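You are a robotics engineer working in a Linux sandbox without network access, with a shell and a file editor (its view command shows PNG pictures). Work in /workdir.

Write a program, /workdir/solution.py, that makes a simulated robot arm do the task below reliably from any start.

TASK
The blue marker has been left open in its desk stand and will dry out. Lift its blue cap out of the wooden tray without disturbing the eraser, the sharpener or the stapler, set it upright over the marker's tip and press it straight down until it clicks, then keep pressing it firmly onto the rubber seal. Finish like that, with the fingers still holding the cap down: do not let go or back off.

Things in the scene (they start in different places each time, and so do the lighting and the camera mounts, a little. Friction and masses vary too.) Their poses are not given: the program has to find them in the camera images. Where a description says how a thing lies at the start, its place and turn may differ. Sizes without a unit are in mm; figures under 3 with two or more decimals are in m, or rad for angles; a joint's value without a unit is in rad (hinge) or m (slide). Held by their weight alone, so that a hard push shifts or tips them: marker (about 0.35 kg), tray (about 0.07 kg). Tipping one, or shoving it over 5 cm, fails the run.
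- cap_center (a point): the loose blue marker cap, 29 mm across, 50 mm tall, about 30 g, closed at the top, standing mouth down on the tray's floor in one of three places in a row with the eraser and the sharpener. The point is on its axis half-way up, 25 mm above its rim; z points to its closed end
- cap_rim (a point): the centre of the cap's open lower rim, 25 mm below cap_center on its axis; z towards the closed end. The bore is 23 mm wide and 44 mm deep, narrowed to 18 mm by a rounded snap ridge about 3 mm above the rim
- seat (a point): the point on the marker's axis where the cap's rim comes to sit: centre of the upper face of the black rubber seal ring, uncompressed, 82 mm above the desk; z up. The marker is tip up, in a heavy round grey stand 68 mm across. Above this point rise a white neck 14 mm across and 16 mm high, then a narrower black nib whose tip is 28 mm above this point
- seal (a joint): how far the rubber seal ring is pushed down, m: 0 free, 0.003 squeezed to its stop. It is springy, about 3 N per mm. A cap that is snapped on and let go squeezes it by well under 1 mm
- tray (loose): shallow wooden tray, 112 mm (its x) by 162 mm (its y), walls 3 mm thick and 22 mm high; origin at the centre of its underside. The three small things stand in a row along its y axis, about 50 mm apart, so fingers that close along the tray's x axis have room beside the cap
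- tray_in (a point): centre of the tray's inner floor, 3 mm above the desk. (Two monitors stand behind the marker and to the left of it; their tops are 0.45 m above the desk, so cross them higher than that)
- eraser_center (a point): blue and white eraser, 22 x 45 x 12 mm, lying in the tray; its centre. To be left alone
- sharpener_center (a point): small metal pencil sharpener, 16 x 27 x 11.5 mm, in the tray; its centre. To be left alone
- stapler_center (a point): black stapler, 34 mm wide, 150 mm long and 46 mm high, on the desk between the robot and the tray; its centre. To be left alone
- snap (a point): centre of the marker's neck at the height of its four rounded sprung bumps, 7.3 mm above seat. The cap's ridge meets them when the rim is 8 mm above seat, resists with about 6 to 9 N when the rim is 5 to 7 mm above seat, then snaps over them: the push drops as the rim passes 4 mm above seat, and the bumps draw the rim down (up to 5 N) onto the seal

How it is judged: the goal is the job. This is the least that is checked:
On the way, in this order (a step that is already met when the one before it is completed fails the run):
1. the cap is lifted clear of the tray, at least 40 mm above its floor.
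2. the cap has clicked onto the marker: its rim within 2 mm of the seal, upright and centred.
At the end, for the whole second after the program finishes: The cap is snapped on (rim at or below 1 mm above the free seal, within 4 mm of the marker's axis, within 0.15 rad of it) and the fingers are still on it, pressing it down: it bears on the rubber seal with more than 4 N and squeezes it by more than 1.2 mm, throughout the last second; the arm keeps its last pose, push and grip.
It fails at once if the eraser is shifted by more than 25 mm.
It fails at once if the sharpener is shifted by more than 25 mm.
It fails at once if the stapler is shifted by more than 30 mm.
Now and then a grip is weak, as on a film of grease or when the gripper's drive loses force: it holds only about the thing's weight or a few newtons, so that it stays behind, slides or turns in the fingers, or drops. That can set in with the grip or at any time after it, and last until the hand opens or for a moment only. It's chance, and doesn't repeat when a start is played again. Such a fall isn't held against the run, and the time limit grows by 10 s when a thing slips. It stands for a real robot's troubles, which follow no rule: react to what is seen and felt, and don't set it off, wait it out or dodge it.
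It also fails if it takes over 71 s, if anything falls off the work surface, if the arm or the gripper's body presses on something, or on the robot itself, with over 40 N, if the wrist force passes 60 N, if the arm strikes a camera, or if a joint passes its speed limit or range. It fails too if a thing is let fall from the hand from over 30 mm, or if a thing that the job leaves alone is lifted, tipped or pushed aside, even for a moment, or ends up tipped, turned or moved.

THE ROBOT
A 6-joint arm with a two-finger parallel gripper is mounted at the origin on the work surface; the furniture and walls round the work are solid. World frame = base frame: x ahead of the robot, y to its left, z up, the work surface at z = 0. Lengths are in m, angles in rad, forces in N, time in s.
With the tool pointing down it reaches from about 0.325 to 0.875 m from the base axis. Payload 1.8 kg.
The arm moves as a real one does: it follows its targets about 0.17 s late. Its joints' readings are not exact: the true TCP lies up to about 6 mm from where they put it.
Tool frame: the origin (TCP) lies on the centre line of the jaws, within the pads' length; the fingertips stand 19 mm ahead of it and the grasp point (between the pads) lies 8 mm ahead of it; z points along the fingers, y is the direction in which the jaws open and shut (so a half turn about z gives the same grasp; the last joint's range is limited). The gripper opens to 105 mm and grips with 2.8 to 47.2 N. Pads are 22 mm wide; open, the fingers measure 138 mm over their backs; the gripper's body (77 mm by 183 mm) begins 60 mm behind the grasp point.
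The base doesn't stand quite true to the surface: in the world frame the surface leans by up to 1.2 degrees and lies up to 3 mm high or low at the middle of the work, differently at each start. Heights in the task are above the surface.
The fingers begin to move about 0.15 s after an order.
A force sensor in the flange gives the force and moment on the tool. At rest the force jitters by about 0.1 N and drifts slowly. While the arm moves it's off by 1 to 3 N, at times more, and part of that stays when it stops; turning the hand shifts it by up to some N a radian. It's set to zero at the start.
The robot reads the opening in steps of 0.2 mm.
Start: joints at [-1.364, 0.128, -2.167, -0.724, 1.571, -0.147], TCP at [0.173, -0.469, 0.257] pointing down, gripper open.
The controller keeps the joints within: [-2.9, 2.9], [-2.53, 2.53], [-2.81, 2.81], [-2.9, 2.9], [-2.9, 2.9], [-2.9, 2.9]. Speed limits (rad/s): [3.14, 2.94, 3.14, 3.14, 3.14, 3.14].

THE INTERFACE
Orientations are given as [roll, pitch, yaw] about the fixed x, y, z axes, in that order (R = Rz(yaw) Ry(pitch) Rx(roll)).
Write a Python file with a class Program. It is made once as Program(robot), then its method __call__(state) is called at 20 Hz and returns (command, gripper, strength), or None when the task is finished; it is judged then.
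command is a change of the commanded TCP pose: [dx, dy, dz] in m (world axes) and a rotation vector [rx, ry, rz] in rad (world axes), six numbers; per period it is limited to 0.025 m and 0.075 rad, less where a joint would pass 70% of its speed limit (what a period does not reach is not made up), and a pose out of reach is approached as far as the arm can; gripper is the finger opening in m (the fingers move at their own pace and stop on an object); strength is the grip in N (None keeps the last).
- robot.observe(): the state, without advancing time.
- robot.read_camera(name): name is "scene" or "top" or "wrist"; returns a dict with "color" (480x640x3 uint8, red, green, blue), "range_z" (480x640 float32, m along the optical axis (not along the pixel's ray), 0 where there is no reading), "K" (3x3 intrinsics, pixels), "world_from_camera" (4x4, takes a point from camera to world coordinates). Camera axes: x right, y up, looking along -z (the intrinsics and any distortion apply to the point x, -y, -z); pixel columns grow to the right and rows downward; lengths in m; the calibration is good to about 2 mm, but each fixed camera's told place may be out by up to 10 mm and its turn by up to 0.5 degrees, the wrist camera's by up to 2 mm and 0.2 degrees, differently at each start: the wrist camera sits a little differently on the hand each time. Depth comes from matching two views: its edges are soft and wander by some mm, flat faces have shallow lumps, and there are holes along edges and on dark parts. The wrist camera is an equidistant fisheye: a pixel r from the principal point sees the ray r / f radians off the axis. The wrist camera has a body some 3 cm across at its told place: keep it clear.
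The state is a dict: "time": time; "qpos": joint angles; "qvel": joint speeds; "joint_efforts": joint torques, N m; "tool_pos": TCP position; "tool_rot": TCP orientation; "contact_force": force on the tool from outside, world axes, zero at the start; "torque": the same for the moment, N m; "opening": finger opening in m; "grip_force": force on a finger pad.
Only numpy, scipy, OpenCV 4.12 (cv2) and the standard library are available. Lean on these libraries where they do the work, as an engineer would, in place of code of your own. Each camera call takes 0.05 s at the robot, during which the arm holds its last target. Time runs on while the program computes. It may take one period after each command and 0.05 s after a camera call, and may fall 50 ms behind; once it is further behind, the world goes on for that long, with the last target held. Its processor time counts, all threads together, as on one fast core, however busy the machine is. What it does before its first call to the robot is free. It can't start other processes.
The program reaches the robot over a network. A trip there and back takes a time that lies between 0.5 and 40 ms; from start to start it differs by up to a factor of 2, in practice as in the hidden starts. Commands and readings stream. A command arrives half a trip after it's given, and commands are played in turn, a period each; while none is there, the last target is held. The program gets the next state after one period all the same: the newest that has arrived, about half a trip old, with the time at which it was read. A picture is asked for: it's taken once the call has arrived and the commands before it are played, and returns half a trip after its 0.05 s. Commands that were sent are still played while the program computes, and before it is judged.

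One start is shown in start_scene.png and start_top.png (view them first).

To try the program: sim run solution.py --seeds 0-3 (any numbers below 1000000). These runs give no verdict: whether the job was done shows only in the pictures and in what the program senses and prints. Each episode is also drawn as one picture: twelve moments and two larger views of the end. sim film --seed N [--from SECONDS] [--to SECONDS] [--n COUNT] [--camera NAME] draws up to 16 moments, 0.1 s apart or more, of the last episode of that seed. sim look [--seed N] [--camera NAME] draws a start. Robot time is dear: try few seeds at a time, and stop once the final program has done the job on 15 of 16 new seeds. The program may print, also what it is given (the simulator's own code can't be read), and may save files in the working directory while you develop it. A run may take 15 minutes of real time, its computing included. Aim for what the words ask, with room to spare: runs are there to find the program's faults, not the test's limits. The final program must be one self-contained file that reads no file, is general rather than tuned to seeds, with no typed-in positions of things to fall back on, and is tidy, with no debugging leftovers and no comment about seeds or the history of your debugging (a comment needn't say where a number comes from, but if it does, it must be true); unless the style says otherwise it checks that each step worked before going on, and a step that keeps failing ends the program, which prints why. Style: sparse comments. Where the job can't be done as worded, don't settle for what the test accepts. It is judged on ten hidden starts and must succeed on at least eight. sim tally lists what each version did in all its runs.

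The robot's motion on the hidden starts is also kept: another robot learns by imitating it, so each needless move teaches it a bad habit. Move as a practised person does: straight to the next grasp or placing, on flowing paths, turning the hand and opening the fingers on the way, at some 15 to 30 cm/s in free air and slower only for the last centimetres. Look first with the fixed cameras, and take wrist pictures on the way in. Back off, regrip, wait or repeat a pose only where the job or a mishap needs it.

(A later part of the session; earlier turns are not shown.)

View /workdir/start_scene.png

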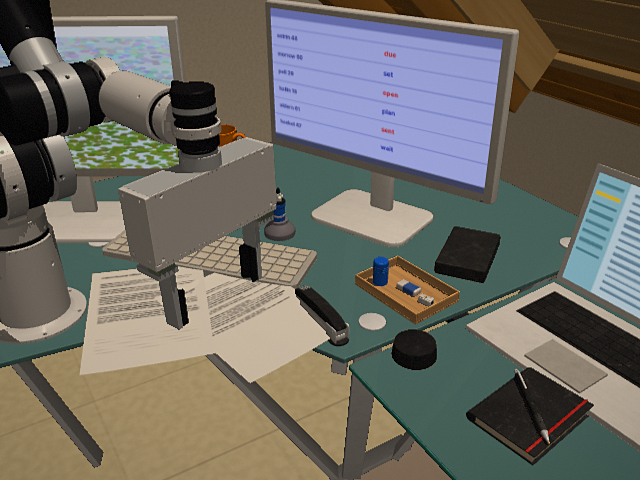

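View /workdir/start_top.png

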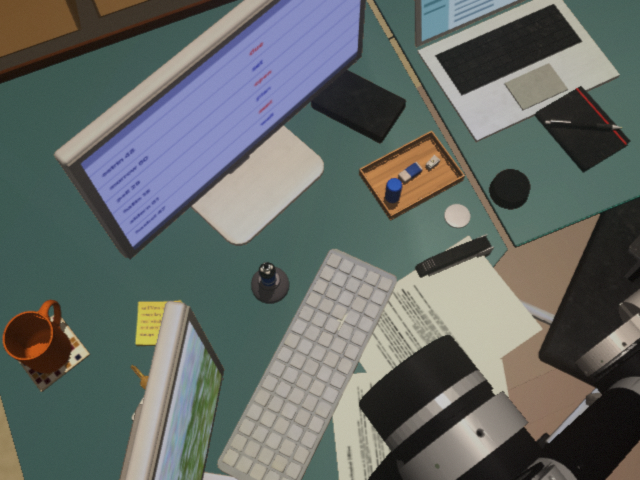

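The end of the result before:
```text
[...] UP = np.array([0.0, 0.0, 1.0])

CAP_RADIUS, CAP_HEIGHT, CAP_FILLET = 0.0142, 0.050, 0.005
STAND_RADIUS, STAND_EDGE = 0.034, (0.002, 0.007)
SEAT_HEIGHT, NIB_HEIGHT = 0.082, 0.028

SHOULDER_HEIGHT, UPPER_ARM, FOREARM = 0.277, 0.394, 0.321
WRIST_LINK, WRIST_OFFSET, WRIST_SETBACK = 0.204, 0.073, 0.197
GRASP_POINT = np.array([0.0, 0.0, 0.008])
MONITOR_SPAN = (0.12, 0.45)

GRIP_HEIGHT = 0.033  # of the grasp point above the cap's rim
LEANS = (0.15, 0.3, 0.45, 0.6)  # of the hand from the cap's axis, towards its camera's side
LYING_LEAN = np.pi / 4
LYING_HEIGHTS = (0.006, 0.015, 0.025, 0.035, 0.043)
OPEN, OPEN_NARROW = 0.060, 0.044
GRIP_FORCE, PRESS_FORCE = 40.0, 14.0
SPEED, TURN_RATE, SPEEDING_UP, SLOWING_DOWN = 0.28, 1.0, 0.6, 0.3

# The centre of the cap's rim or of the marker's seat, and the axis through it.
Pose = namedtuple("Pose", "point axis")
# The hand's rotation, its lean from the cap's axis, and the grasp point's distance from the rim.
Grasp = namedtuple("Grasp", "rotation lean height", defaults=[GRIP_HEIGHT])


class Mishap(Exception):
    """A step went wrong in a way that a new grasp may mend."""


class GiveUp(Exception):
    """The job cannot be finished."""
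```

```bash
cd /workdir && cat solution.py
```

```bash
cd /workdir && cat dev.py; cat faults.json; sim run dev.py --seeds 12
```

```text
"""Take the marker's cap out of the tray, click it onto the marker and hold it down."""
import itertools
from collections import deque, namedtuple

import cv2
import numpy as np
from scipy.interpolate import BPoly
from scipy.optimize import least_squares
from scipy.spatial import cKDTree
from scipy.spatial.transform import Rotation

PERIOD = 0.05
UP = np.array([0.0, 0.0, 1.0])

CAP_RADIUS, CAP_HEIGHT, CAP_FILLET = 0.0142, 0.050, 0.005
STAND_RADIUS, STAND_EDGE = 0.034, (0.002, 0.007)
SEAT_HEIGHT, NIB_HEIGHT = 0.082, 0.028

SHOULDER_HEIGHT, UPPER_ARM, FOREARM = 0.277, 0.394, 0.321
WRIST_LINK, WRIST_OFFSET, WRIST_SETBACK = 0.204, 0.073, 0.197
GRASP_POINT = np.array([0.0, 0.0, 0.008])
MONITOR_SPAN = (0.12, 0.45)

GRIP_HEIGHT = 0.033  # of the grasp point above the cap's rim
LEANS = (0.15, 0.3, 0.45, 0.6)  # of the hand from the cap's axis, towards its camera's side
LYING_LEAN = np.pi / 4
LYING_HEIGHTS = (0.006, 0.015, 0.025, 0.035, 0.043)
OPEN, OPEN_NARROW = 0.060, 0.044
GRIP_FORCE, PRESS_FORCE = 40.0, 14.0
SPEED, TURN_RATE, SPEEDING_UP, SLOWING_DOWN = 0.28, 1.0, 0.6, 0.3

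# The centre of the cap's rim or of the marker's seat, and the axis through it.
Pose = namedtuple("Pose", "point axis")
# The hand's rotation, its lean from the cap's axis, and the grasp point's distance from the rim.
Grasp = namedtuple("Grasp", "rotation lean height", defaults=[GRIP_HEIGHT])


class Mishap(Exception):
    """A step went wrong in a way that a new grasp may mend."""


class GiveUp(Exception):
    """The job cannot be finished."""


def unit(v):
    return v / np.linalg.norm(v, axis=-1, keepdims=True)


def across(axis):
    """Two unit vectors at right angles to axis and to each other."""
    first = unit(np.cross(axis, np.eye(3)[np.argmin(np.abs(axis))]))
    return np.array([first, np.cross(axis, first)])


def off_axis(points, pose):
    return np.linalg.norm(np.cross(points - pose.point, pose.axis), axis=-1)


def height_above(points, pose):
    return (points - pose.point) @ pose.axis


def gap_xy(a, b):
    return np.linalg.norm(a[..., :2] - b[..., :2], axis=-1)


def heading(v):
    return np.arctan2(v[1], v[0])


def swing(start, end):
    """The shortest rotation from one direction to another."""
    return Rotation.align_vectors(end, start)[0]


def turn_about_up(start, end):
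    return Rotation.from_rotvec((heading(end.axis) - heading(start.axis)) * UP)


def neighbours(points, places, radius):
    return cKDTree(points).query_ball_point(places, radius, return_length=True)


def thinned(points, cell):
    return points[np.unique(np.floor(points / cell) @ [1e6, 1e3, 1], return_index=True)[1]]


def middle_of(cap):
    return cap.point + cap.axis * CAP_HEIGHT / 2


def same_pose(a, b):
    return b is not None and np.linalg.norm(a.point - b.point) < 0.005 and a.axis @ b.axis > 0.99


def is_lying(cap):
    return cap.axis[2] < 0.7


def blueness(rgb):
    return np.maximum((rgb[..., 2] - rgb[..., 1]) / (rgb[..., 2] + 10), -0.25)


def greenness(rgb):
    return np.maximum((rgb[..., 1] - rgb[..., 0]) / (rgb[..., 1] + rgb[..., 0] + 10), 0)


def brownness(rgb):
    return (rgb[..., 0] - rgb[..., 2]) / (rgb[..., 0] + rgb[..., 2] + 10)


class View:
    """One colour and depth picture with its camera model."""

    def __init__(self, picture, fisheye):
        self.color, self.depth, self.fisheye = picture["color"], picture["range_z"], fisheye
        self.focal, self.middle = np.diag(picture["K"])[:2], picture["K"][:2, 2]
        self.axes = picture["world_from_camera"][:3, :3] * [1, -1, -1]
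        self.origin = picture["world_from_camera"][:3, 3]

    def project(self, points):
        local = (points - self.origin) @ self.axes
        xy = local[..., :2] / local[..., 2:]
        if self.fisheye:
            r = np.linalg.norm(xy, axis=-1, keepdims=True) + 1e-9
            xy = xy * np.arctan(r) / r
        return xy * self.focal + self.middle

    def samples(self, centre=None, radius=None, step=1):
        """World points and colours of the pixels with depth, round centre if it is given."""
        low, high = np.zeros(2, int), np.array(self.depth.shape[::-1])
        if centre is not None:
            half = self.focal * radius / np.linalg.norm(centre - self.origin)
            low, high = (np.clip(self.project(centre) + s * half, low, high).astype(int) for s in (-1, 1))
        v, u = np.mgrid[low[1]:high[1]:step, low[0]:high[0]:step].reshape(2, -1)
        valid = self.depth[v, u] > 0
        v, u = v[valid], u[valid]
        xy = (np.c_[u, v] - self.middle) / self.focal
        if self.fisheye:
            r = np.linalg.norm(xy, axis=1, keepdims=True) + 1e-9
            xy = xy * np.tan(r) / r
        local = np.c_[xy, np.ones(len(xy))] * self.depth[v, u, None]
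        return local @ self.axes.T + self.origin, self.color[v, u].astype(float)

    def outline(self, pose, radius, low, high, fillet=0.0):
        """Points on the silhouette of a round-topped cylinder, their pixels and outward image normals."""
        angles = np.linspace(0, 2 * np.pi, 72, endpoint=False)
        spokes = np.c_[np.cos(angles), np.sin(angles)] @ across(pose.axis)
        eye = self.origin - pose.point
        side, height = spokes @ eye - radius, eye @ pose.axis
        facing = side > 0
        slope = np.arctan2(abs(side), abs(height - high))[:, None]
        top = (radius - fillet * (1 - np.cos(slope))) * spokes + (high - fillet * (1 - np.sin(slope))) * pose.axis
        points, tangents = [], []
        for ring, face_seen in ((radius * spokes + low * pose.axis, height < low), (top, height > high)):
            points.append(ring[facing != face_seen])
            tangents.append(np.cross(pose.axis, spokes[facing != face_seen]))
        levels = np.arange(low + 0.003, high - fillet, 0.003)[:, None]
        for spoke in spokes[facing != np.roll(facing, 1)]:
            points.append(radius * spoke + levels * pose.axis)
            tangents.append(np.tile(pose.axis, (len(levels), 1)))
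        points = pose.point + np.vstack(points)
        pixels = self.project(points)
        normals = unit((self.project(points + 1e-4 * np.vstack(tangents)) - pixels)[:, ::-1] * [1, -1])
        outward = pixels - self.project(pose.point + pose.axis * (low + high) / 2)
        return points, pixels, normals * np.sign(np.sum(normals * outward, axis=1))[:, None]

    def edges(self, pixels, normals, reach, inside, contrast):
        """Where the colour measure `inside` drops along each normal, and whether it does."""
        steps = np.arange(-reach - 1, reach + 1.1, 0.5)
        grid = (pixels[:, None] + steps[:, None] * normals[:, None]).astype(np.float32)
        profile = cv2.remap(self.color, grid, None, cv2.INTER_LINEAR).astype(float)
        where, score = steps[2:-2], inside(profile)
        drop = score[:, :-4] - score[:, 4:]
        near = abs(where - where[np.argmax(drop, axis=1), None]) <= 2
        change = np.linalg.norm(profile[:, :-4] - profile[:, 4:], axis=2) * near
        weight = np.clip(change - 0.5 * change.max(axis=1, keepdims=True), 0, None)
        offset = weight @ where / (weight.sum(axis=1) + 1e-9)
        return pixels + offset[:, None] * normals, drop.max(axis=1) > contrast


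def fit_desk(points, rgb):
    """The plane of the green desk top, or None if too little of it is seen."""
    points = points[(greenness(rgb) > 0.05) & (blueness(rgb) < 0.15) & (abs(points[:, 2]) < 0.04)]
    if len(points) < 100:
        return None
    middle = np.median(points[:, :2], axis=0)
    rows = np.c_[points[:, :2] - middle, np.ones(len(points))]
    keep = np.ones(len(points), bool)
    for _ in range(4):
        plane = np.linalg.lstsq(rows[keep], points[keep, 2], rcond=None)[0]
        error = abs(rows @ plane - points[:, 2])
        keep = error <= 3 * np.median(error)
    return Pose(np.r_[middle, plane[2]], unit(np.r_[-plane[:2], 1]))


class Survey:
    """What a fixed camera shows within the arm's reach; good to about a centimetre."""

    def __init__(self, view):
        points, rgb = view.samples()
        radius = np.hypot(points[:, 0], points[:, 1])
        reachable = (radius > 0.25) & (radius < 0.9)
        self.points, self.rgb = points[reachable], rgb[reachable]
        self.desk = fit_desk(self.points[::20], self.rgb[::20])
        if self.desk is None:
            raise GiveUp("the desk is not in view")
        self.height = height_above(self.points, self.desk)
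        self.blue = blueness(self.rgb) > 0.18

    def layer(self, low, high, mask=True):
        return self.points[(self.height > low) & (self.height < high) & mask, :2]

    def upright(self, xy, height):
        return Pose(np.r_[xy, height - height_above(np.r_[xy, 0], self.desk)], self.desk.axis)

    def marker(self):
        """A slim thing of the marker's height with a blue barrel."""
        barrel, head = self.layer(0.035, 0.085, self.blue), self.layer(0.07, 0.12)
        score = np.minimum(4 * neighbours(barrel, barrel, 0.02), neighbours(head, barrel, 0.025))
        if score.max(initial=0) < 20:
            return None
        near = gap_xy(head, barrel[np.argmax(score)]) < 0.025
        return self.upright(np.median(head[near], axis=0), SEAT_HEIGHT)

    def standing_cap(self):
        """A blue top at the cap's height with nothing taller beside it."""
        top = self.layer(0.036, 0.065, self.blue)
        score = neighbours(top, top, 0.016) - neighbours(self.layer(0.07, 0.15), top, 0.025)
        if score.max(initial=0) < 20:
            return None
        near = gap_xy(top, top[np.argmax(score)]) < 0.022
        return self.upright(top[near].mean(axis=0), 0.003)

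    def fallen_cap(self, seat):
        """The place of the largest blue thing that is higher than the eraser, apart from the marker."""
        blue = self.layer(0.017, 0.075, self.blue)
        blue = blue[gap_xy(blue, seat.point) > 0.03]
        score = neighbours(blue, blue, 0.025)
        return self.upright(blue[np.argmax(score)], CAP_RADIUS).point if score.max(initial=0) >= 30 else None

    def tray_heading(self, cap):
        """The direction of the long side of the wooden tray round the cap."""
        wood = self.layer(-0.015, 0.035, brownness(self.rgb) > 0.28)
        wood = wood[gap_xy(wood, cap.point) < 0.17]
        cells = ((wood - cap.point[:2]) / 0.004 + 45).astype(int)
        grid = np.zeros((90, 90), np.uint8)
        grid[cells[:, 0], cells[:, 1]] = 1
        count, labels, stats, _ = cv2.connectedComponentsWithStats(grid)
        if count < 2:
            raise GiveUp("the tray is not in view")
        tray = wood[labels[cells[:, 0], cells[:, 1]] == 1 + np.argmax(stats[1:, cv2.CC_STAT_AREA])]
        corners = cv2.boxPoints(cv2.minAreaRect(tray.astype(np.float32)))
        return heading(max(corners[1] - corners[0], corners[2] - corners[1], key=np.linalg.norm))

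    def tall_things(self, tcp):
        """The footprint of the tall things, without stray depth readings and the arm itself."""
        points = self.layer(0.13, 0.5)
        _, first, count = np.unique(np.floor(points / 0.006) @ [1000, 1], return_index=True, return_counts=True)
        points, arm = points[first[count >= 16]], unit(tcp[:2])
        along = np.clip(points @ arm, 0, np.linalg.norm(tcp[:2]))
        return points[gap_xy(points, along[:, None] * arm) > 0.2]

    def low_things(self, cap):
        """Points on the marker, the stapler and the like."""
        keep = (self.height > 0.028) & (self.height < 0.11) & (gap_xy(self.points, cap.point) > 0.035)
        points = thinned(self.points[keep], 0.005)
        return points[neighbours(points, points, 0.01) >= 8]


def fit_marker(view, guess):
    """The seat from the stand's outline on the desk, or None."""
    desk = fit_desk(*view.samples(guess.point - SEAT_HEIGHT * guess.axis, 0.14, step=5))
    if desk is None:
        return None
    flat = across(desk.axis) / 1000
    foot = guess.point - desk.axis * height_above(guess.point, desk)
    for reach in (24, 8, 3):
        model, pixels, normals = view.outline(Pose(foot, desk.axis), STAND_RADIUS, *STAND_EDGE)
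        found, seen = view.edges(pixels, normals, reach, lambda rgb: -greenness(rgb), 0.04)
        if seen.sum() < 20:
            return None
        fit = least_squares(lambda x: np.sum((view.project(model + x @ flat) - found) * normals, axis=1)[seen],
                            np.zeros(2), loss="cauchy", f_scale=reach / 6, max_nfev=8)
        foot = foot + fit.x @ flat
    if np.sum(abs(fit.fun) < 1.2) < 0.45 * len(seen):
        return None
    return Pose(foot + SEAT_HEIGHT * desk.axis, desk.axis)


def fit_cap(view, cap):
    """Refine the cap's pose from its outline and depth; the pose or None, and the misfit in pixels."""
    points, _ = view.samples(middle_of(cap), 0.04, step=2)
    for reach in (16, 6, 3):
        model, pixels, normals = view.outline(cap, CAP_RADIUS, 0, CAP_HEIGHT, CAP_FILLET)
        found, seen = view.edges(pixels, normals, reach, blueness, 0.08)
        if seen.sum() < 30:
            return None, np.inf
        sight = unit(view.origin - middle_of(cap))
        level, sideways = height_above(points, cap), (points - cap.point) @ unit(np.cross(sight, cap.axis))
        on_end = (off_axis(points, cap) < 0.007) & (abs(level - CAP_HEIGHT) < 0.02)
        on_side = (off_axis(points, cap) < 0.025) & (abs(level - 0.022) < 0.012) & (abs(sideways) < 0.005)
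        end_in_view = sight @ cap.axis > 0.45
        face = points[on_end if end_in_view else on_side]
        tilts = across(cap.axis) / 50

        def moved(x):
            turn = Rotation.from_rotvec(x[3:] @ tilts).as_matrix()
            return Pose(cap.point + x[:3] / 1000, turn @ cap.axis), turn

        def misfit(x):
            pose, turn = moved(x)
            edge = np.sum((view.project(pose.point + (model - cap.point) @ turn.T) - found) * normals, axis=1)
            depth = height_above(face, pose) - CAP_HEIGHT if end_in_view else off_axis(face, pose) - CAP_RADIUS
            return np.r_[edge[seen], 1000 * depth]

        fit = least_squares(misfit, np.zeros(5), loss="cauchy", f_scale=reach / 4, max_nfev=8)
        cap = moved(fit.x)[0]
    errors = np.full(len(seen), 2.0)
    errors[seen] = np.minimum(abs(fit.fun[:seen.sum()]), 2.0)
    return cap if np.mean(errors < 1.5) > 0.65 else None, errors.mean()


def desk_near(view, place, seat):
    return fit_desk(*view.samples(place, 0.25, step=8)) or Pose(seat.point - SEAT_HEIGHT * seat.axis, seat.axis)


def locate_cap(view, near, radius, seat):
    """The loose cap within radius of a place: its pose if it can be fitted, and the place of its top if seen."""
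    desk = desk_near(view, near, seat)
    points, rgb = view.samples(near, 1.3 * radius + 0.03, step=3)
    level, distance = height_above(points, desk), gap_xy(points, near)
    in_glare = (distance < 0.035) & (abs(level - 0.052) < 0.005)  # glare can hide the colour, but not the height
    possible = np.where(off_axis(points, seat) < 0.025, level > SEAT_HEIGHT, (level > 0.019) & (level < 0.08))
    points = points[((blueness(rgb) > 0.16) | in_glare) & possible & (distance < radius)]
< truncated lines 337-627 >
...S)]
            roundabout = True
        costs = [self.grasp_cost(cap, grasp, above_floor) + extra for grasp, extra in options]
        if min(costs) == np.inf:
            raise GiveUp("there is no room to grasp the cap where it fell")
        self.grasp = options[np.argmin(costs)][0]
        self.lay_down = self.free_place(bare, clutter) if roundabout else None

    def free_place(self, bare, clutter):
        """A pose for the lying cap on bare desk that leaves room for a slanting grasp."""
        spots = thinned(bare, [0.025, 0.025, 1])
        spots = spots[(neighbours(clutter[:, :2], spots[:, :2], 0.04) == 0) & (neighbours(bare, spots, 0.04) > 200)]
        spots = spots[np.argsort(gap_xy(spots, self.cap.point))[:25]]
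        axes = [np.array([np.cos(angle), np.sin(angle), 0]) for angle in np.arange(0, 2 * np.pi, np.pi / 4)]
        places = [Pose(spot + (CAP_RADIUS + 0.001) * UP - axis * CAP_HEIGHT / 2, axis)
                  for spot in spots for axis in axes]

        def cost(place):
            laying = self.grasp._replace(rotation=turn_about_up(self.cap, place) * self.grasp.rotation)
            room = sum(self.grasp_cost(place, grasp, clutter) for grasp in (laying, self.slanting_grasp(place)))
            return room + 5 * gap_xy(place.point, self.cap.point)

        costs = [cost(place) for place in places]
        if min(costs, default=np.inf) == np.inf:
            raise GiveUp("there is no free place to turn the fallen cap")
        return places[np.argmin(costs)]

    # The job

    def job(self):
        self.position, self.rotation = self.measured_pose()
        yield from self.survey_scene()
        self.plan_first_grasp()
        for _ in range(7):
            try:
                if self.cap_is_on_marker():
                    yield from self.regrip_on_marker()
                    firm = yield from self.press()
                else:
                    yield from self.pick()
                    if self.lay_down:
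                        yield from self.turn_lying_cap()
                        yield from self.pick()
                    yield from self.carry()
                    firm = yield from self.put_on()
                self.check_seated(firm)
                return
            except Mishap as mishap:
                print(f"At {self.state['time']:.1f} s: {mishap}.")
                yield from self.find_cap_again()
        raise GiveUp("seven grasps in a row went wrong")

    def survey_scene(self):
        wrist = self.view("wrist")
        self.mount_point = self.rotation.inv().apply(wrist.origin - self.position)
        self.mount_rotation = self.rotation.inv() * Rotation.from_matrix(wrist.axes)
        top, scene = Survey(self.view("top")), Survey(self.view("scene"))
        from_top, from_scene = top.standing_cap(), scene.standing_cap()
        survey, self.cap = (top, from_top) if from_top else (scene, from_scene)
        if not self.cap:
            raise GiveUp("the cap is not in view")
        yaw = self.rotation.as_euler("xyz")[2]
        self.tray_yaw = yaw + (survey.tray_heading(self.cap) - yaw + np.pi / 2) % np.pi - np.pi / 2

        seen = top.tall_things(self.position)
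        shift = (from_top.point - from_scene.point)[:2] if from_top and from_scene else 0
        more = scene.tall_things(self.position) + shift
        footprint = np.vstack([seen, more[neighbours(seen, more, 0.04) == 0]])
        self.obstacles = np.vstack([np.c_[footprint, np.full(len(footprint), z)]
                                    for z in np.linspace(*MONITOR_SPAN, 12)])
        self.clutter = top.low_things(self.cap)

        self.seat = top.marker() or scene.marker()
        if not self.seat:  # the hand may be hiding it
            grasp = Grasp(hand_rotation(self.tray_yaw, LEANS[0], self.cap.axis), LEANS[0])
            yield from self.glide(*grasp_pose(self.cap, grasp, 0.14), until=0.1)
            self.seat = Survey(self.view("scene")).marker()
        if not self.seat:
            raise GiveUp("the marker is not in view")

    def correct_survey(self, cap):
        """Shift all that the fixed cameras saw by their error at the cap, and take the desk's slope anew."""
        error = cap.point - self.cap.point
        self.seat = Pose(self.seat.point + error, cap.axis)
        self.obstacles, self.clutter = self.obstacles + error, self.clutter + error
        self.grasp = self.grasp._replace(rotation=hand_rotation(self.tray_yaw, self.grasp.lean, cap.axis))

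    def plan_first_grasp(self):
        if self.room_at_marker() < 0.01:
            raise GiveUp("the marker stands under a monitor, with no room for the cap above it")
        self.capping = {lean: self.plan_capping(lean) for lean in (*LEANS, LYING_LEAN)}
        lean = min(LEANS, key=self.capping.get)
        self.grasp = Grasp(hand_rotation(self.tray_yaw, lean, self.cap.axis), lean)

    def pick(self):
        def above(height):
            return grasp_pose(self.cap, self.grasp, height)

        first_time, self.planned_for = self.planned_for is None, self.cap
        turn = (self.grasp.rotation * self.rotation.inv()).magnitude()
        if first_time or turn > 0.1 or gap_xy(above(0)[0], self.position) > 0.006:
            if first_time:
                yield from self.glide(*above(0.05), arrive=0.11 * UP, end_speed=0.1, until=0.03)
            else:
                crossing = turn > 0.2 or gap_xy(above(0)[0], self.position) > 0.04
                yield from self.cross_to(*above(0.12 if crossing else 0.06), end_speed=0.1)
                yield from self.glide(*above(0.05), end_speed=0.05)
            for _ in range(3):
                cap = locate_cap(self.view("wrist"), middle_of(self.cap), 0.05, self.seat)[0]
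                if cap and cap.axis @ self.cap.axis > 0.97:
                    break
                yield from self.glide(*above(0.04), end_speed=0.03)
            else:
                raise Mishap("the cap is not as it was seen")
            if first_time:
                self.correct_survey(cap)
            self.cap = self.planned_for = cap
            yield from self.glide(*above(0.03), arrive=0.02 * UP, end_speed=0.12)
        yield from self.glide(*above(0))
        yield from self.close_fingers()

    def over_seat(self, height):
        """The capping pose for the cap as it is held, straightened as far as the monitors allow."""
        yaw, planned = self.capping[self.grasp.lean][1], planned_hold(self.grasp.lean).axis
        twist = self.held.axis - planned
        for share in (1, 0.75, 0.5, 0.25, 0):
            pose = self.capping_pose(Pose(self.held.point, unit(planned + share * twist)), yaw, height)
            if share * np.linalg.norm(twist) < 0.06 or (reachable(*pose) and clearance(self.obstacles, *pose) > 0.012):
                return pose

    def carry(self):
        def near_marker():
            tcp, rotation = self.over_seat(NIB_HEIGHT + 0.02)
            stand_off = max(0.03 - self.room_at_marker(), 0)  # until the wrist camera has placed the marker
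            return tcp + stand_off * unit(rotation.apply([1, 0, 0]) * [1, 1, 0]), rotation

        source = self.cap
        approach = dict(arrive=0.06 * UP, end_speed=0.05, until=0.05)
        if is_lying(source) or gap_xy(source.point, self.seat.point) < 0.12:
            yield from self.glide(self.position + 0.09 * UP, self.rotation, end_speed=0.15, watch=self.grip_is_weak)
        lift = max(0.185 - self.position[2], 0.03)
        yield from self.glide(*near_marker(), leave=lift * UP, watch=self.grip_is_weak, **approach)
        if self.grip_is_weak() and np.linalg.norm(self.position - near_marker()[0]) > 0.06:
            yield from self.hold(0.25)
            yield from self.look_at_held_cap()
            if gap_xy(self.cap.point, source.point) < 0.05:
                yield from self.set_down(source, self.grasp.rotation)
                raise Mishap("the grip went weak")
            yield from self.glide(*near_marker(), leave=0.03 * UP, **approach)

    def line_up(self):
        """Measure the cap and the marker in the same wrist picture until one is over the other."""
        hover = NIB_HEIGHT + 0.015
        for _ in range(5):
            before = self.over_seat(hover)[0]
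            view = yield from self.look_at_held_cap()
            seat = fit_marker(view, self.seat)
            self.seat = seat or self.seat
            aim = self.over_seat(hover)[0]
            if seat and max(gap_xy(aim, self.position), np.linalg.norm(aim - before)) < 0.003:
                return
            yield from self.glide(*self.over_seat(hover), arrive=0.015 * UP, end_speed=0.05)
        raise GiveUp("the cap could not be lined up with the marker")

    def put_on(self):
        """Lower the cap over the neck and press; true if the push was held."""
        for _ in range(3):
            yield from self.line_up()
            yield from self.glide(*self.over_seat(0.024), arrive=0.008 * self.seat.axis, speed=0.06, end_speed=0.04)
            self.zero_force()
            yield from self.glide(*self.over_seat(0.011), speed=0.04, end_speed=0.02, watch=lambda: self.push() > 5)
            firm = yield from self.press()
            if self.cap_is_on_marker() and height_above(self.cap.point, self.seat) < 0.014:
                return firm
            print("The cap caught on the marker's neck.")
            yield from self.glide(*self.over_seat(NIB_HEIGHT + 0.015), leave=0.02 * UP, speed=0.1)
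        raise GiveUp("the cap will not go over the marker's neck")

    def check_seated(self, firm):
        if not firm:
            raise Mishap("the grip did not hold the push")
        if height_above(self.cap.point, self.seat) > 0.002 or np.linalg.norm(self.cap.axis - self.seat.axis) > 0.1:
            raise Mishap("the cap is not seated")
        print(f"The cap is on and held down with {self.push():.0f} N.")

    def press(self):
        """Push along the marker's axis, giving way to side loads; true once the push is firm and steady."""
        axis, steady = self.seat.axis, 0
        start, shift, travel = self.position, np.zeros(3), 0.0
        for _ in range(round(6 / PERIOD)):
            height, push = self.rim_height(), self.push()
            if height < -0.008 or (height < 0.011 and self.grip_is_weak()) or (height > 0.012 and push > 6):
                break
            wanted = PRESS_FORCE + (5 if height > 0.001 else 0)
            steady = steady + 1 if push > 0.8 * wanted else 0
            if steady >= 6:
                break
            shift -= 0.07 * (self.rim_offset() - height * axis)
            if height < 0.009:
                shift += 3e-5 * (self.load() - push * axis)
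            shift = np.clip(shift, -0.0025, 0.0025)
            travel += np.clip(1 - push / wanted, 0, 1) * 0.012 * PERIOD
            yield from self.step(start + shift - travel * axis, self.rotation)
        yield from self.look_at_held_cap()
        yield from self.hold(PERIOD)
        return steady >= 6 and self.push() > 0.6 * PRESS_FORCE and not self.grip_is_weak()

    # Recovering

    def set_down(self, place, rotation):
        rotation = swing(rotation.apply(self.held.axis), place.axis) * rotation
        goal = place.point - rotation.apply(self.held.point)
        if self.position[2] - goal[2] > 0.04:
            yield from self.glide(goal + 0.03 * UP, rotation, arrive=0.01 * UP, speed=0.15, end_speed=0.04)
        self.zero_force()
        yield from self.glide(goal, rotation, speed=0.035, watch=lambda: self.push() > 5)
        if self.push() > 5:
            yield from self.step(self.state["tool_pos"], self.rotation)
        yield from self.hold(0.15)
        self.cap = place

    def turn_lying_cap(self):
        place, self.lay_down = self.lay_down, None
        rotation = turn_about_up(self.cap, place) * self.rotation
        yield from self.cross_to(place.point - rotation.apply(self.held.point) + 0.11 * UP, rotation, end_speed=0.1)
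        yield from self.set_down(place, rotation)
        yield from self.open_fingers()
        self.grasp = self.slanting_grasp(place)

    def regrip_on_marker(self):
        """Take the cap again where it rests on the neck; closing the jaws straightens it one way, the arm the other."""
        yaw = self.capping[self.grasp.lean][1]
        camera_side, jaws, _ = hand_rotation(yaw, 0, self.seat.axis).as_matrix().T
        self.cap = Pose(self.cap.point, unit(self.cap.axis - jaws * (self.cap.axis @ jaws)))
        lean = self.grasp.lean + np.clip(self.cap.axis @ camera_side, 0, 0.4)
        grasp = Grasp(hand_rotation(yaw, lean, self.seat.axis), lean)
        if gap_xy(self.position, self.cap.point) > 0.025:
            self.opening = OPEN
            yield from self.cross_to(*grasp_pose(self.cap, grasp, 0.04))
        yield from self.glide(*grasp_pose(self.cap, grasp), speed=0.1)
        yield from self.hold(0.1)
        self.zero_force()
        yield from self.close_fingers()
        yield from self.look_at_held_cap()
        yield from self.glide(*self.over_seat(self.rim_height()), speed=0.03)

    def find_cap_again(self):
        before, glimpse = self.cap, None
        yield from self.open_fingers()
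        near, radius = self.position * [1, 1, 0.5], 0.2
        for _ in range(8):
            view = self.view("wrist")
            cap, place = locate_cap(view, near, radius, self.seat)
            if cap and (same_pose(cap, before) or same_pose(cap, glimpse)):
                break
            glimpse = cap  # it may still be rolling
            if not cap and self.position[2] < 0.17:
                yield from self.glide(np.r_[self.position[:2], 0.19], self.rotation)
            elif not cap:
                near, radius = self.place_of_fallen_cap() if place is None else place, 0.1
                yield from self.cross_to(*self.lookout(near))
            yield from self.hold(0.2)
        else:
            raise GiveUp("the cap was not found again")
        self.cap = cap
        if not same_pose(cap, self.planned_for) and not self.cap_is_on_marker():
            self.plan_new_grasp(view)

    def place_of_fallen_cap(self):
        for camera in ("top", "scene"):
            place = Survey(self.view(camera)).fallen_cap(self.seat)
            if place is not None:
                return place
        raise GiveUp("no camera sees the fallen cap")

    def lookout(self, place):
        """A new pose, clear of the monitors, from which the wrist camera has a free view of a place."""
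        for back, turn in itertools.product((-0.03, 0.01, 0.08), (0, -0.5, -1, 0.5)):
            rotation = hand_rotation(self.tray_yaw + turn, LEANS[0], UP)
            tcp = np.r_[(place + rotation.apply([back, 0, 0]))[:2], 0.19]
            if gap_xy(tcp, self.position) > 0.02 and reachable(tcp, rotation):
                if clearance(self.obstacles, tcp, rotation) > 0.025:
                    return tcp, rotation
        raise GiveUp("the cap fell out of reach")
```

```text
import sys,pickle,time,os
sys.path.insert(0,'/workdir')
import numpy as np, solution as S
np.set_printoptions(precision=4,suppress=True,linewidth=170)
EV=[]
def wrap(name):
    f=getattr(S,name)
    def g(v,guess):
        t=time.process_time();r=f(v,guess);EV.append((name,guess,r[0] if name=='fit_cap' else r,time.process_time()-t,len(P0.pics)-1));return r
    setattr(S,name,g)
wrap('fit_cap');wrap('fit_marker')
class Rob:
    def __init__(s,r,o): s.r=r;s.o=o
    def observe(s): return s.r.observe()
    def read_camera(s,n):
        c=s.r.read_camera(n);s.o.pics.append((n,c,s.o.state));return c
class Program(S.Program):
    def __init__(s,r):
        global P0;P0=s
        s.pics=[];s.log=[];super().__init__(Rob(r,s))
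    def fault(s,st,out): return out
    def __call__(s,st):
        if hasattr(s,'tail'):
            s.state=st;s.tail.append(s.push())
            if len(s.tail)<22: return np.zeros(6),s.opening,None
            print('tail push %.1f..%.1f grip %.0f'%(min(s.tail),max(s.tail),st['grip_force']));return None
        try: out=super().__call__(st)
        except Exception:
            s.dump();raise
        ex=(s.rim_height(),s.push()) if s.held and hasattr(s,'force_zero') else None
        s.log.append((st,s.position.copy(),ex,s.opening))
        if os.path.exists('/workdir/trace') and len(s.pics)>getattr(s,'np_',6): s.np_=len(s.pics);print('   %.1f'%st['time'],s.pics[-1][0],s.position.round(3),s.rotation.as_euler('xyz').round(2),'cap',s.cap.point.round(3),s.cap.axis.round(2),'lay',s.lay_down and s.lay_down.point.round(2))
        if out is None:
            s.dump()
            if s.held and hasattr(s,'force_zero'): s.tail=[];return np.zeros(6),s.opening,None
        return out and s.fault(st,out)
    def dump(s):
        top=[c for n,c,_ in s.pics if n=='top'][0];i=int(top['world_from_camera'][0,3]*1e5)
        pickle.dump((s.log,s.pics,[(a,tuple(b),c and tuple(c),d,e) for a,b,c,d,e in EV]),open(f'/workdir/d/r{i}.pkl','wb'))
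        print('log',i,'t',round(s.state['time'],1),'lean',s.grasp.lean,'yaw %.2f'%s.capping[s.grasp.lean][1],'q',s.state['qpos'].round(2))
        if os.path.exists('/workdir/verbose'):
            for n,g,r,t,k in EV: print(n,k,round(s.pics[k][2]['time'],2),g.point,r and (r.point-g.point)*1000,r and r.axis,round(t,3))
        print('min path clear %.3f'%min(S.clearance(s.obstacles,x[0]['tool_pos'],S.Rotation.from_euler('xyz',x[0]['tool_rot'])) for x in s.log[::3]),'maxF before press %.1f'%max([np.linalg.norm(x[0]['contact_force']) for x in s.log if S.gap_xy(x[1],s.seat.point)>.03 or x[1][2]>.15]))
        weak=[(round(x[0]['time'],2),round(x[0]['grip_force'],1)) for x in s.log if x[3]==0 and .025<x[0]['opening']<.0285 and x[0]['grip_force']<20]
        if weak: print('weak',weak[:4],len(weak))
        if s.held and hasattr(s,'force_zero'):
            m=S.fit_marker(S.View(s.pics[-1][1],True),s.seat);print('marker moved',m and ((m.point-s.seat.point)*1e3).round(1))
            e=s.cap.point-s.seat.point
            print('END push %.1f rim(kin) %.1f seen'%(s.push(),s.rim_height()*1e3),(e*1000).round(1),'tilt %.3f'%np.linalg.norm(np.cross(s.cap.axis,s.seat.axis)),'F',(s.state['contact_force']-s.force_zero).round(1),'clear %.3f'%S.clearance(s.obstacles,s.position,s.rotation))
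            if not os.path.exists('/workdir/verbose'): return
            tr=[x[2] for x in s.log if x[2] and x[2][0]<.013]
            print(' '.join('%.1f:%.0f'%(a*1e3,b) for a,b in tr[-70:][::2]))
{"*":["drop",0.8],"2537":["weak",0.9],"7661":["weak",4.3],"4479":["drop",0.9,"blind"]}
seed 12: ran (11.72 s, 0.16 s of it while the program computed)
  peaks (forces smoothed over 0.04 s; joint_speed as a share of its limit): {'wrist_N': 16.91, 'joint_speed': 0.48}
  printed:
    The cap is on and held down with 17 N.
    log 3749 t 9.3 lean 0.45 yaw -2.61 q [ 0.05  0.87 -2.12 -1.83  1.76  2.7 ]
    min path clear -0.005 maxF before press 3.5
    marker moved [-0.7 -0.  -0.2]
    END push 17.1 rim(kin) -3.9 seen [-1.2 -0.4 -3.9] tilt 0.006 F [-4.5  0.3 17. ] clear 0.000
    tail push 16.7..17.3 grip 40
seed 12 drawn, picture: /workdir/pics/film_74_12.png
1 run
```

View /workdir/pics/film_74_12.png

```bash
cd /workdir && sed -n 335,630p solution.py
```

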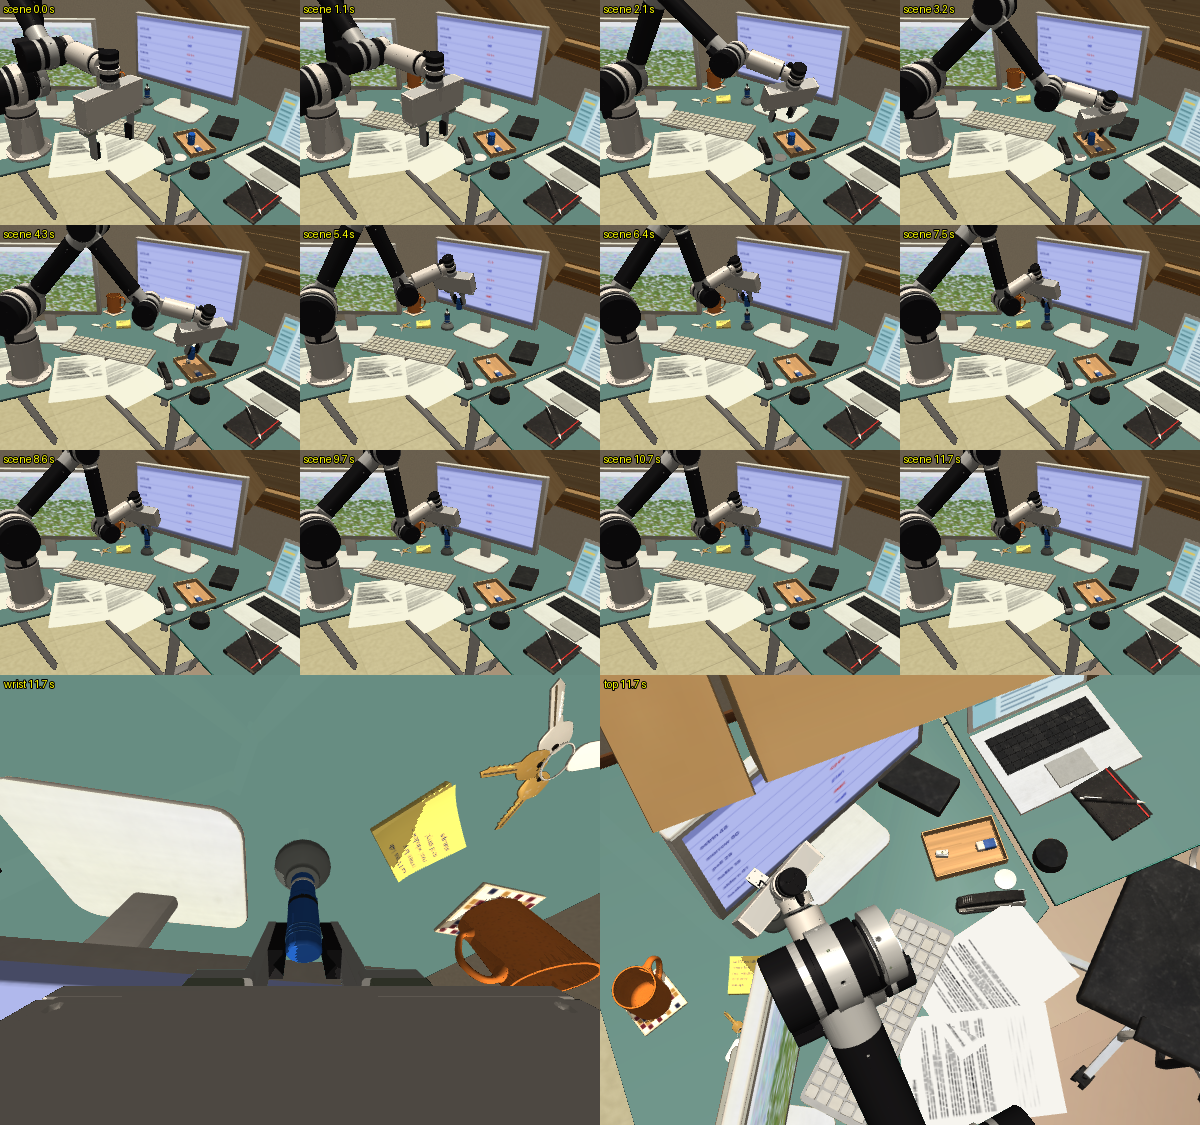

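```text
    possible = np.where(off_axis(points, seat) < 0.025, level > SEAT_HEIGHT, (level > 0.019) & (level < 0.08))
    points = points[((blueness(rgb) > 0.16) | in_glare) & possible & (distance < radius)]
    if len(points) < 12:
        return None, None
    some = points[::len(points) // 100 + 1]
    points = points[np.linalg.norm(points - some[np.argmax(neighbours(points, some, 0.02))], axis=1) < 0.045]
    level = height_above(points, desk)
    top = np.percentile(level, 90, method="nearest")
    crest = points[abs(level - top) < 0.004]
    centre = crest.mean(axis=0)
    if top > 0.042 and (cap := fit_cap(view, Pose(centre - CAP_HEIGHT * desk.axis, desk.axis))[0]):
        if np.linalg.norm(cap.axis - desk.axis) < 0.1:
            return Pose(middle_of(cap) - desk.axis * CAP_HEIGHT / 2, desk.axis), centre
        if cap.axis[2] > (0.8 if top > SEAT_HEIGHT else 0.96):  # it can rest crooked on the marker's neck
            return cap, centre
    along = np.linalg.svd(crest - centre, full_matrices=False)[2][0]
    fits = [fit_cap(view, Pose(centre - CAP_RADIUS * desk.axis - axis * CAP_HEIGHT / 2, axis))
            for axis in (along, -along)]
    cap, misfit = min(fits, key=lambda fit: fit[1])  # the rounded corners tell the closed end
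    return cap if cap and misfit < 0.8 and abs(cap.axis[2]) < 0.4 else None, centre


def hand_rotation(yaw, lean, up):
    return swing(UP, up) * Rotation.from_euler("xyz", [np.pi, lean, yaw])


def planned_hold(lean):
    """The cap's pose in the tool frame after a grasp with this lean."""
    axis = -np.array([np.sin(lean), 0, np.cos(lean)])
    return Pose(GRASP_POINT - GRIP_HEIGHT * axis, axis)


def grasp_pose(cap, grasp, back_off=0.0):
    rise = back_off + (0.005 if is_lying(cap) else 0)  # keeps the fingertips off the desk
    return cap.point + grasp.height * cap.axis + rise * UP - grasp.rotation.apply(GRASP_POINT), grasp.rotation


def in_tool_frame(pose, tcp, rotation):
    return Pose(rotation.inv().apply(pose.point - tcp), rotation.inv().apply(pose.axis))


def arm_posture(tcp, axes):
    """The arm's plane as rows (outwards, left, up), the wrist, the direction of its link, and joint 4 in the plane."""
    wrist = tcp - WRIST_SETBACK * axes[:, 2]
    joint_1 = heading(wrist) - np.arcsin(WRIST_OFFSET / np.hypot(*wrist[:2]))
    plane = np.array([[np.cos(joint_1), np.sin(joint_1), 0], [-np.sin(joint_1), np.cos(joint_1), 0], UP])
    link = unit(np.cross(axes[:, 2], plane[1]))
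    return plane, wrist, link, (plane @ (wrist - WRIST_LINK * link))[::2]


def elbow_in_plane(joint_4):
    reach = joint_4 - [0, SHOULDER_HEIGHT]
    span = np.linalg.norm(reach)
    cosine = (UPPER_ARM ** 2 + span ** 2 - FOREARM ** 2) / (2 * UPPER_ARM * span)
    rise = heading(reach) + np.arccos(np.clip(cosine, -1, 1))
    return UPPER_ARM * np.array([np.cos(rise), np.sin(rise)]) + [0, SHOULDER_HEIGHT]


def joint_6(tcp, rotation):
    axes = rotation.as_matrix()
    return -heading(arm_posture(tcp, axes)[2] @ axes)


def reachable(tcp, rotation):
    out, up = arm_posture(tcp, rotation.as_matrix())[3]
    return abs(joint_6(tcp, rotation)) < 2.8 and up > 0.1 and 0.15 < out < 0.65


def box_distance(points, centre, half_size):
    beyond = abs(points - centre) - half_size
    return np.linalg.norm(np.maximum(beyond, 0), axis=1) + np.minimum(beyond.max(axis=1), 0)


def clearance(obstacles, tcp, rotation, opening=None):
    """The least gap from obstacle points to the hand and arm, with the fingers if opening is given."""
    axes = rotation.as_matrix()
    local = (obstacles - tcp) @ axes
    plane, wrist, link, joint_4 = arm_posture(tcp, axes)
    along = np.clip((obstacles - wrist) @ link, -WRIST_LINK, 0)
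    in_plane = obstacles @ plane.T
    at_elbow = np.c_[gap_xy(in_plane[:, ::2], elbow_in_plane(joint_4)), in_plane[:, 1]]
    gaps = [box_distance(local, [0, 0, -0.105], [0.039, 0.092, 0.053]),  # body
            box_distance(local, [0, 0, -WRIST_SETBACK], [0.03, 0.03, 0.06]),  # wrist motor
            np.linalg.norm(local - [0.071, 0, -0.136], axis=1) - 0.02,  # camera
            np.linalg.norm(obstacles - wrist - along[:, None] * link, axis=1) - 0.036,  # wrist link
            box_distance(at_elbow, [0, 0.08], [0.054, 0.082])]  # elbow drum
    if opening:
        gaps += [box_distance(local, [0, side * (opening / 2 + 0.008), -0.017], [0.011, 0.009, 0.036])
                 for side in (-1, 1)]
    return np.min(gaps, initial=1.0)


class Program:
    def __init__(self, robot):
        self.robot = robot
        self.opening = OPEN
        self.velocity = np.zeros(3)
        self.held = None  # the cap's pose in the tool frame
        self.planned_for = None  # the cap's pose that the grasp was chosen for
        self.lay_down = None  # where a fallen cap is to be laid for a better grasp
        self.forces = deque(maxlen=4)
        self.steps = self.job()

    def __call__(self, state):
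        self.state = state
        self.forces.append(state["contact_force"])
        try:
            command = next(self.steps, None)
        except GiveUp as reason:
            print(f"Stopped: {reason}.")
            return None
        return None if command is None else (command, self.opening, GRIP_FORCE)

    # Seeing and feeling

    def view(self, camera):
        return View(self.robot.read_camera(camera), fisheye=camera == "wrist")

    def measured_pose(self):
        return self.state["tool_pos"], Rotation.from_euler("xyz", self.state["tool_rot"])

    def look_at_held_cap(self):
        """Measure how the cap sits in the fingers; returns the picture."""
        for _ in range(3):
            view = self.view("wrist")
            rotation = Rotation.from_matrix(view.axes) * self.mount_rotation.inv()
            tcp = view.origin - rotation.apply(self.mount_point)
            axis = rotation.apply(self.held.axis)
            grip = tcp + rotation.apply(self.held.point) + GRIP_HEIGHT * axis
            for slide, twist in ((0, 0), (-0.01, 0), (0.01, 0), (0.02, 0), (0, 0.35), (0, -0.35)):
                guess = Rotation.from_rotvec(rotation.apply([0, twist, 0])).apply(axis)
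                if cap := fit_cap(view, Pose(grip - (GRIP_HEIGHT + slide) * guess, guess))[0]:
                    turned = np.linalg.norm(cap.axis - axis) > 0.06  # less may be the fit's own error
                    self.cap = cap if turned else Pose(cap.point, axis)
                    self.held = in_tool_frame(self.cap, tcp, rotation)
                    return view
            yield from self.hold(0.2)
        raise GiveUp("the cap cannot be made out between the fingers")

    def rim_offset(self):
        tcp, rotation = self.measured_pose()
        return tcp + rotation.apply(self.held.point) - self.seat.point

    def rim_height(self):
        return self.rim_offset() @ self.seat.axis

    def zero_force(self):
        self.force_zero = np.mean(self.forces, axis=0)

    def load(self):
        return self.state["contact_force"] - self.force_zero

    def push(self):
        return self.load() @ self.seat.axis

    def grip_is_weak(self):
        return self.state["grip_force"] < GRIP_FORCE / 3

    def cap_is_on_marker(self):
        return np.linalg.norm(self.cap.point - self.seat.point) < 0.022

    # Moving

    def step(self, position, rotation):
        if self.held and self.state["opening"] < 1.4 * CAP_RADIUS:
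            raise Mishap("the cap slipped out of the fingers")
        command = np.r_[position - self.position, (rotation * self.rotation.inv()).as_rotvec()]
        self.position, self.rotation, self.velocity = position, rotation, command[:3] / PERIOD
        yield command

    def hold(self, seconds):
        for _ in range(round(seconds / PERIOD)):
            yield from self.step(self.position, self.rotation)

    def glide(self, goal, rotation, leave=None, arrive=None, speed=SPEED, end_speed=0.0, until=0.0, watch=None):
        """Follow a curve to goal, turning on the way, until only `until` of it is left.

        `leave` and `arrive` are the curve's handles at its ends; `watch` may end the move early.
        """
        start, pace = self.position, np.linalg.norm(self.velocity)
        third = (goal - start) / 3
        if leave is None:
            leave = self.velocity / pace * np.linalg.norm(third) if pace > 0.02 else third
        handles = np.array([start, start + leave, goal - third if arrive is None else goal + arrive, goal])
        path = BPoly(handles[:, None], [0, 1])(np.linspace(0, 1, 80))
        marks = np.r_[0, np.cumsum(np.linalg.norm(np.diff(path, axis=0), axis=1))]
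        done, left = 0.0, max(marks[-1], 1e-4)
        first = self.rotation
        tilt = swing(first.apply(UP), rotation.apply(UP))
        twist = ((tilt * first).inv() * rotation).as_rotvec()[2]
        joint_turn = joint_6(goal, rotation) - joint_6(start, first)
        twist += 2 * np.pi * round((joint_turn - twist) / (2 * np.pi))  # the way round that the last joint allows
        turn_length = max(left - 0.1, 0.7 * left)
        speed = min(speed, TURN_RATE * turn_length / (1.3 * np.hypot(twist, 1.5 * tilt.magnitude()) + 1e-9))
        while left > until and not (watch and watch()):
            braking = np.sqrt(end_speed ** 2 + 2 * SLOWING_DOWN * left) - SLOWING_DOWN * PERIOD / 2
            pace = min(speed, pace + SPEEDING_UP * PERIOD, max(braking, 0.01))
            done, left = done + pace * PERIOD, left - pace * PERIOD
            share = min(done / turn_length, 1)
            share = share ** 2 * (3 - 2 * share)
            yield from self.step(np.array([np.interp(done, marks, c) for c in path.T]),
                                 tilt ** share * first * Rotation.from_rotvec(share * twist * UP))

    def cross_to(self, goal, rotation, **options):
        """Glide over the things on the desk to a pose above them."""
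        rise = max(goal[2] - self.position[2], 0)
        if rise > 0.04:
            yield from self.glide(self.position + (rise - 0.03) * UP, self.rotation, end_speed=0.12)
        yield from self.glide(goal, rotation, leave=0.03 * UP, arrive=0.03 * UP, **options)

    def close_fingers(self):
        self.opening = 0.0
        openings = deque(maxlen=3)
        for _ in range(round(2 / PERIOD)):
            yield from self.hold(PERIOD)
            openings.append(self.state["opening"])
            if len(openings) == 3 and max(openings) < 0.04 and np.ptp(openings) < 0.0005:
                break
        if abs(self.state["opening"] - 2 * CAP_RADIUS) > 0.005:
            raise Mishap("the fingers did not close on the cap")
        self.held = in_tool_frame(self.cap, *self.measured_pose())

    def open_fingers(self):
        self.held, self.opening = None, OPEN_NARROW
        for _ in range(round(1 / PERIOD)):
            if self.state["opening"] > OPEN_NARROW - 0.004:
                break
            yield from self.hold(PERIOD)

    # Planning

    def capping_pose(self, held, yaw, height):
        """The tool pose that puts the held cap on the marker's axis, `height` above the seat."""
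        rotation = hand_rotation(yaw, 0, self.seat.axis) * swing(held.axis, -UP)
        return self.seat.point + height * self.seat.axis - rotation.apply(held.point), rotation

    def room_at_marker(self):
        """The distance from the marker's axis to the nearest monitor, a few stray points aside."""
        return np.unique(gap_xy(self.obstacles, self.seat.point))[2]

    def plan_capping(self, lean):
        """The least turn from the tray that keeps the hand well clear of the monitors: cost and yaw."""
        nearby = self.obstacles[gap_xy(self.obstacles, self.seat.point) < 0.35]
        best = (np.inf, self.tray_yaw)
        for turn in sorted(np.arange(-1.5, 0.5, 0.1), key=abs):
            effort = 3 * lean + abs(turn)
            if effort >= best[0]:
                break
            pose = self.capping_pose(planned_hold(lean), self.tray_yaw + turn, 0)
            if reachable(*pose):
                best = min(best, (effort + 100 * max(0.03 - clearance(nearby, *pose), 0), self.tray_yaw + turn))
        return best

    def grasp_cost(self, cap, grasp, clutter):
        pose = grasp_pose(cap, grasp)
        if not reachable(*pose):
            return np.inf
        gap = min(clearance(self.obstacles, *pose) - 0.015, clearance(clutter, *pose, OPEN_NARROW))
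        turn = abs(joint_6(*pose) - self.state["qpos"][5])
        return turn + 200 * max(0.012 - gap, 0) if gap > 0.001 else np.inf

    def slanting_grasp(self, cap):
        """The grasp that takes a lying cap from its closed end, so that it can be stood up."""
        return Grasp(hand_rotation(heading(-cap.axis), LYING_LEAN - np.pi / 2, self.seat.axis), LYING_LEAN)

    def surroundings(self, view):
        """Points on the bare desk round the cap, and on the things that stand on it."""
        cap, desk = self.cap, desk_near(view, self.cap.point, self.seat)
        points, _ = view.samples(step=3)
        on_cap = (off_axis(points, cap) < CAP_RADIUS + 0.006) & (abs(height_above(points, cap) - 0.025) < 0.031)
        on_hand = (np.linalg.norm(points - view.origin, axis=1) < 0.18) & (height_above(points, desk) > 0.024)
        points = thinned(points[~on_cap & ~on_hand & (gap_xy(points, cap.point) < 0.3)], 0.004)
        points = points[neighbours(points, points, 0.008) >= 8]
        level = height_above(points, desk)
        things = thinned(points[(level > 0.005) & (level < 0.12)], 0.005)
        return points[abs(level) < 0.003], np.vstack([self.clutter, things])

    def plan_new_grasp(self, view):
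        """Choose how to take the cap from where it fell, and whether it must first be laid elsewhere."""
        cap = self.cap
        bare, clutter = self.surroundings(view)
        floor = middle_of(cap)[2] - (CAP_RADIUS if is_lying(cap) else CAP_HEIGHT / 2)
        above_floor = clutter[clutter[:, 2] > floor + 0.009]
        roundabout = False
        if not is_lying(cap):
            options = [(Grasp(hand_rotation(self.tray_yaw + turn, lean, cap.axis), lean), self.capping[lean][0])
                       for turn in np.arange(-1.5, 3, 0.3) for lean in LEANS]
        elif self.grasp_cost(cap, self.slanting_grasp(cap), above_floor) < np.inf:
            options = [(self.slanting_grasp(cap), 0)]
        else:
            options = [(Grasp(hand_rotation(heading(-cap.axis) + flip, tilt, self.seat.axis), LYING_LEAN, height),
                        flip + abs(tilt) + 30 * abs(height - CAP_HEIGHT / 2))
                       for flip, tilt, height in itertools.product((0, np.pi), (0, -0.3, 0.3), LYING_HEIGHTS)]
            roundabout = True
        costs = [self.grasp_cost(cap, grasp, above_floor) + extra for grasp, extra in options]
        if min(costs) == np.inf:
```

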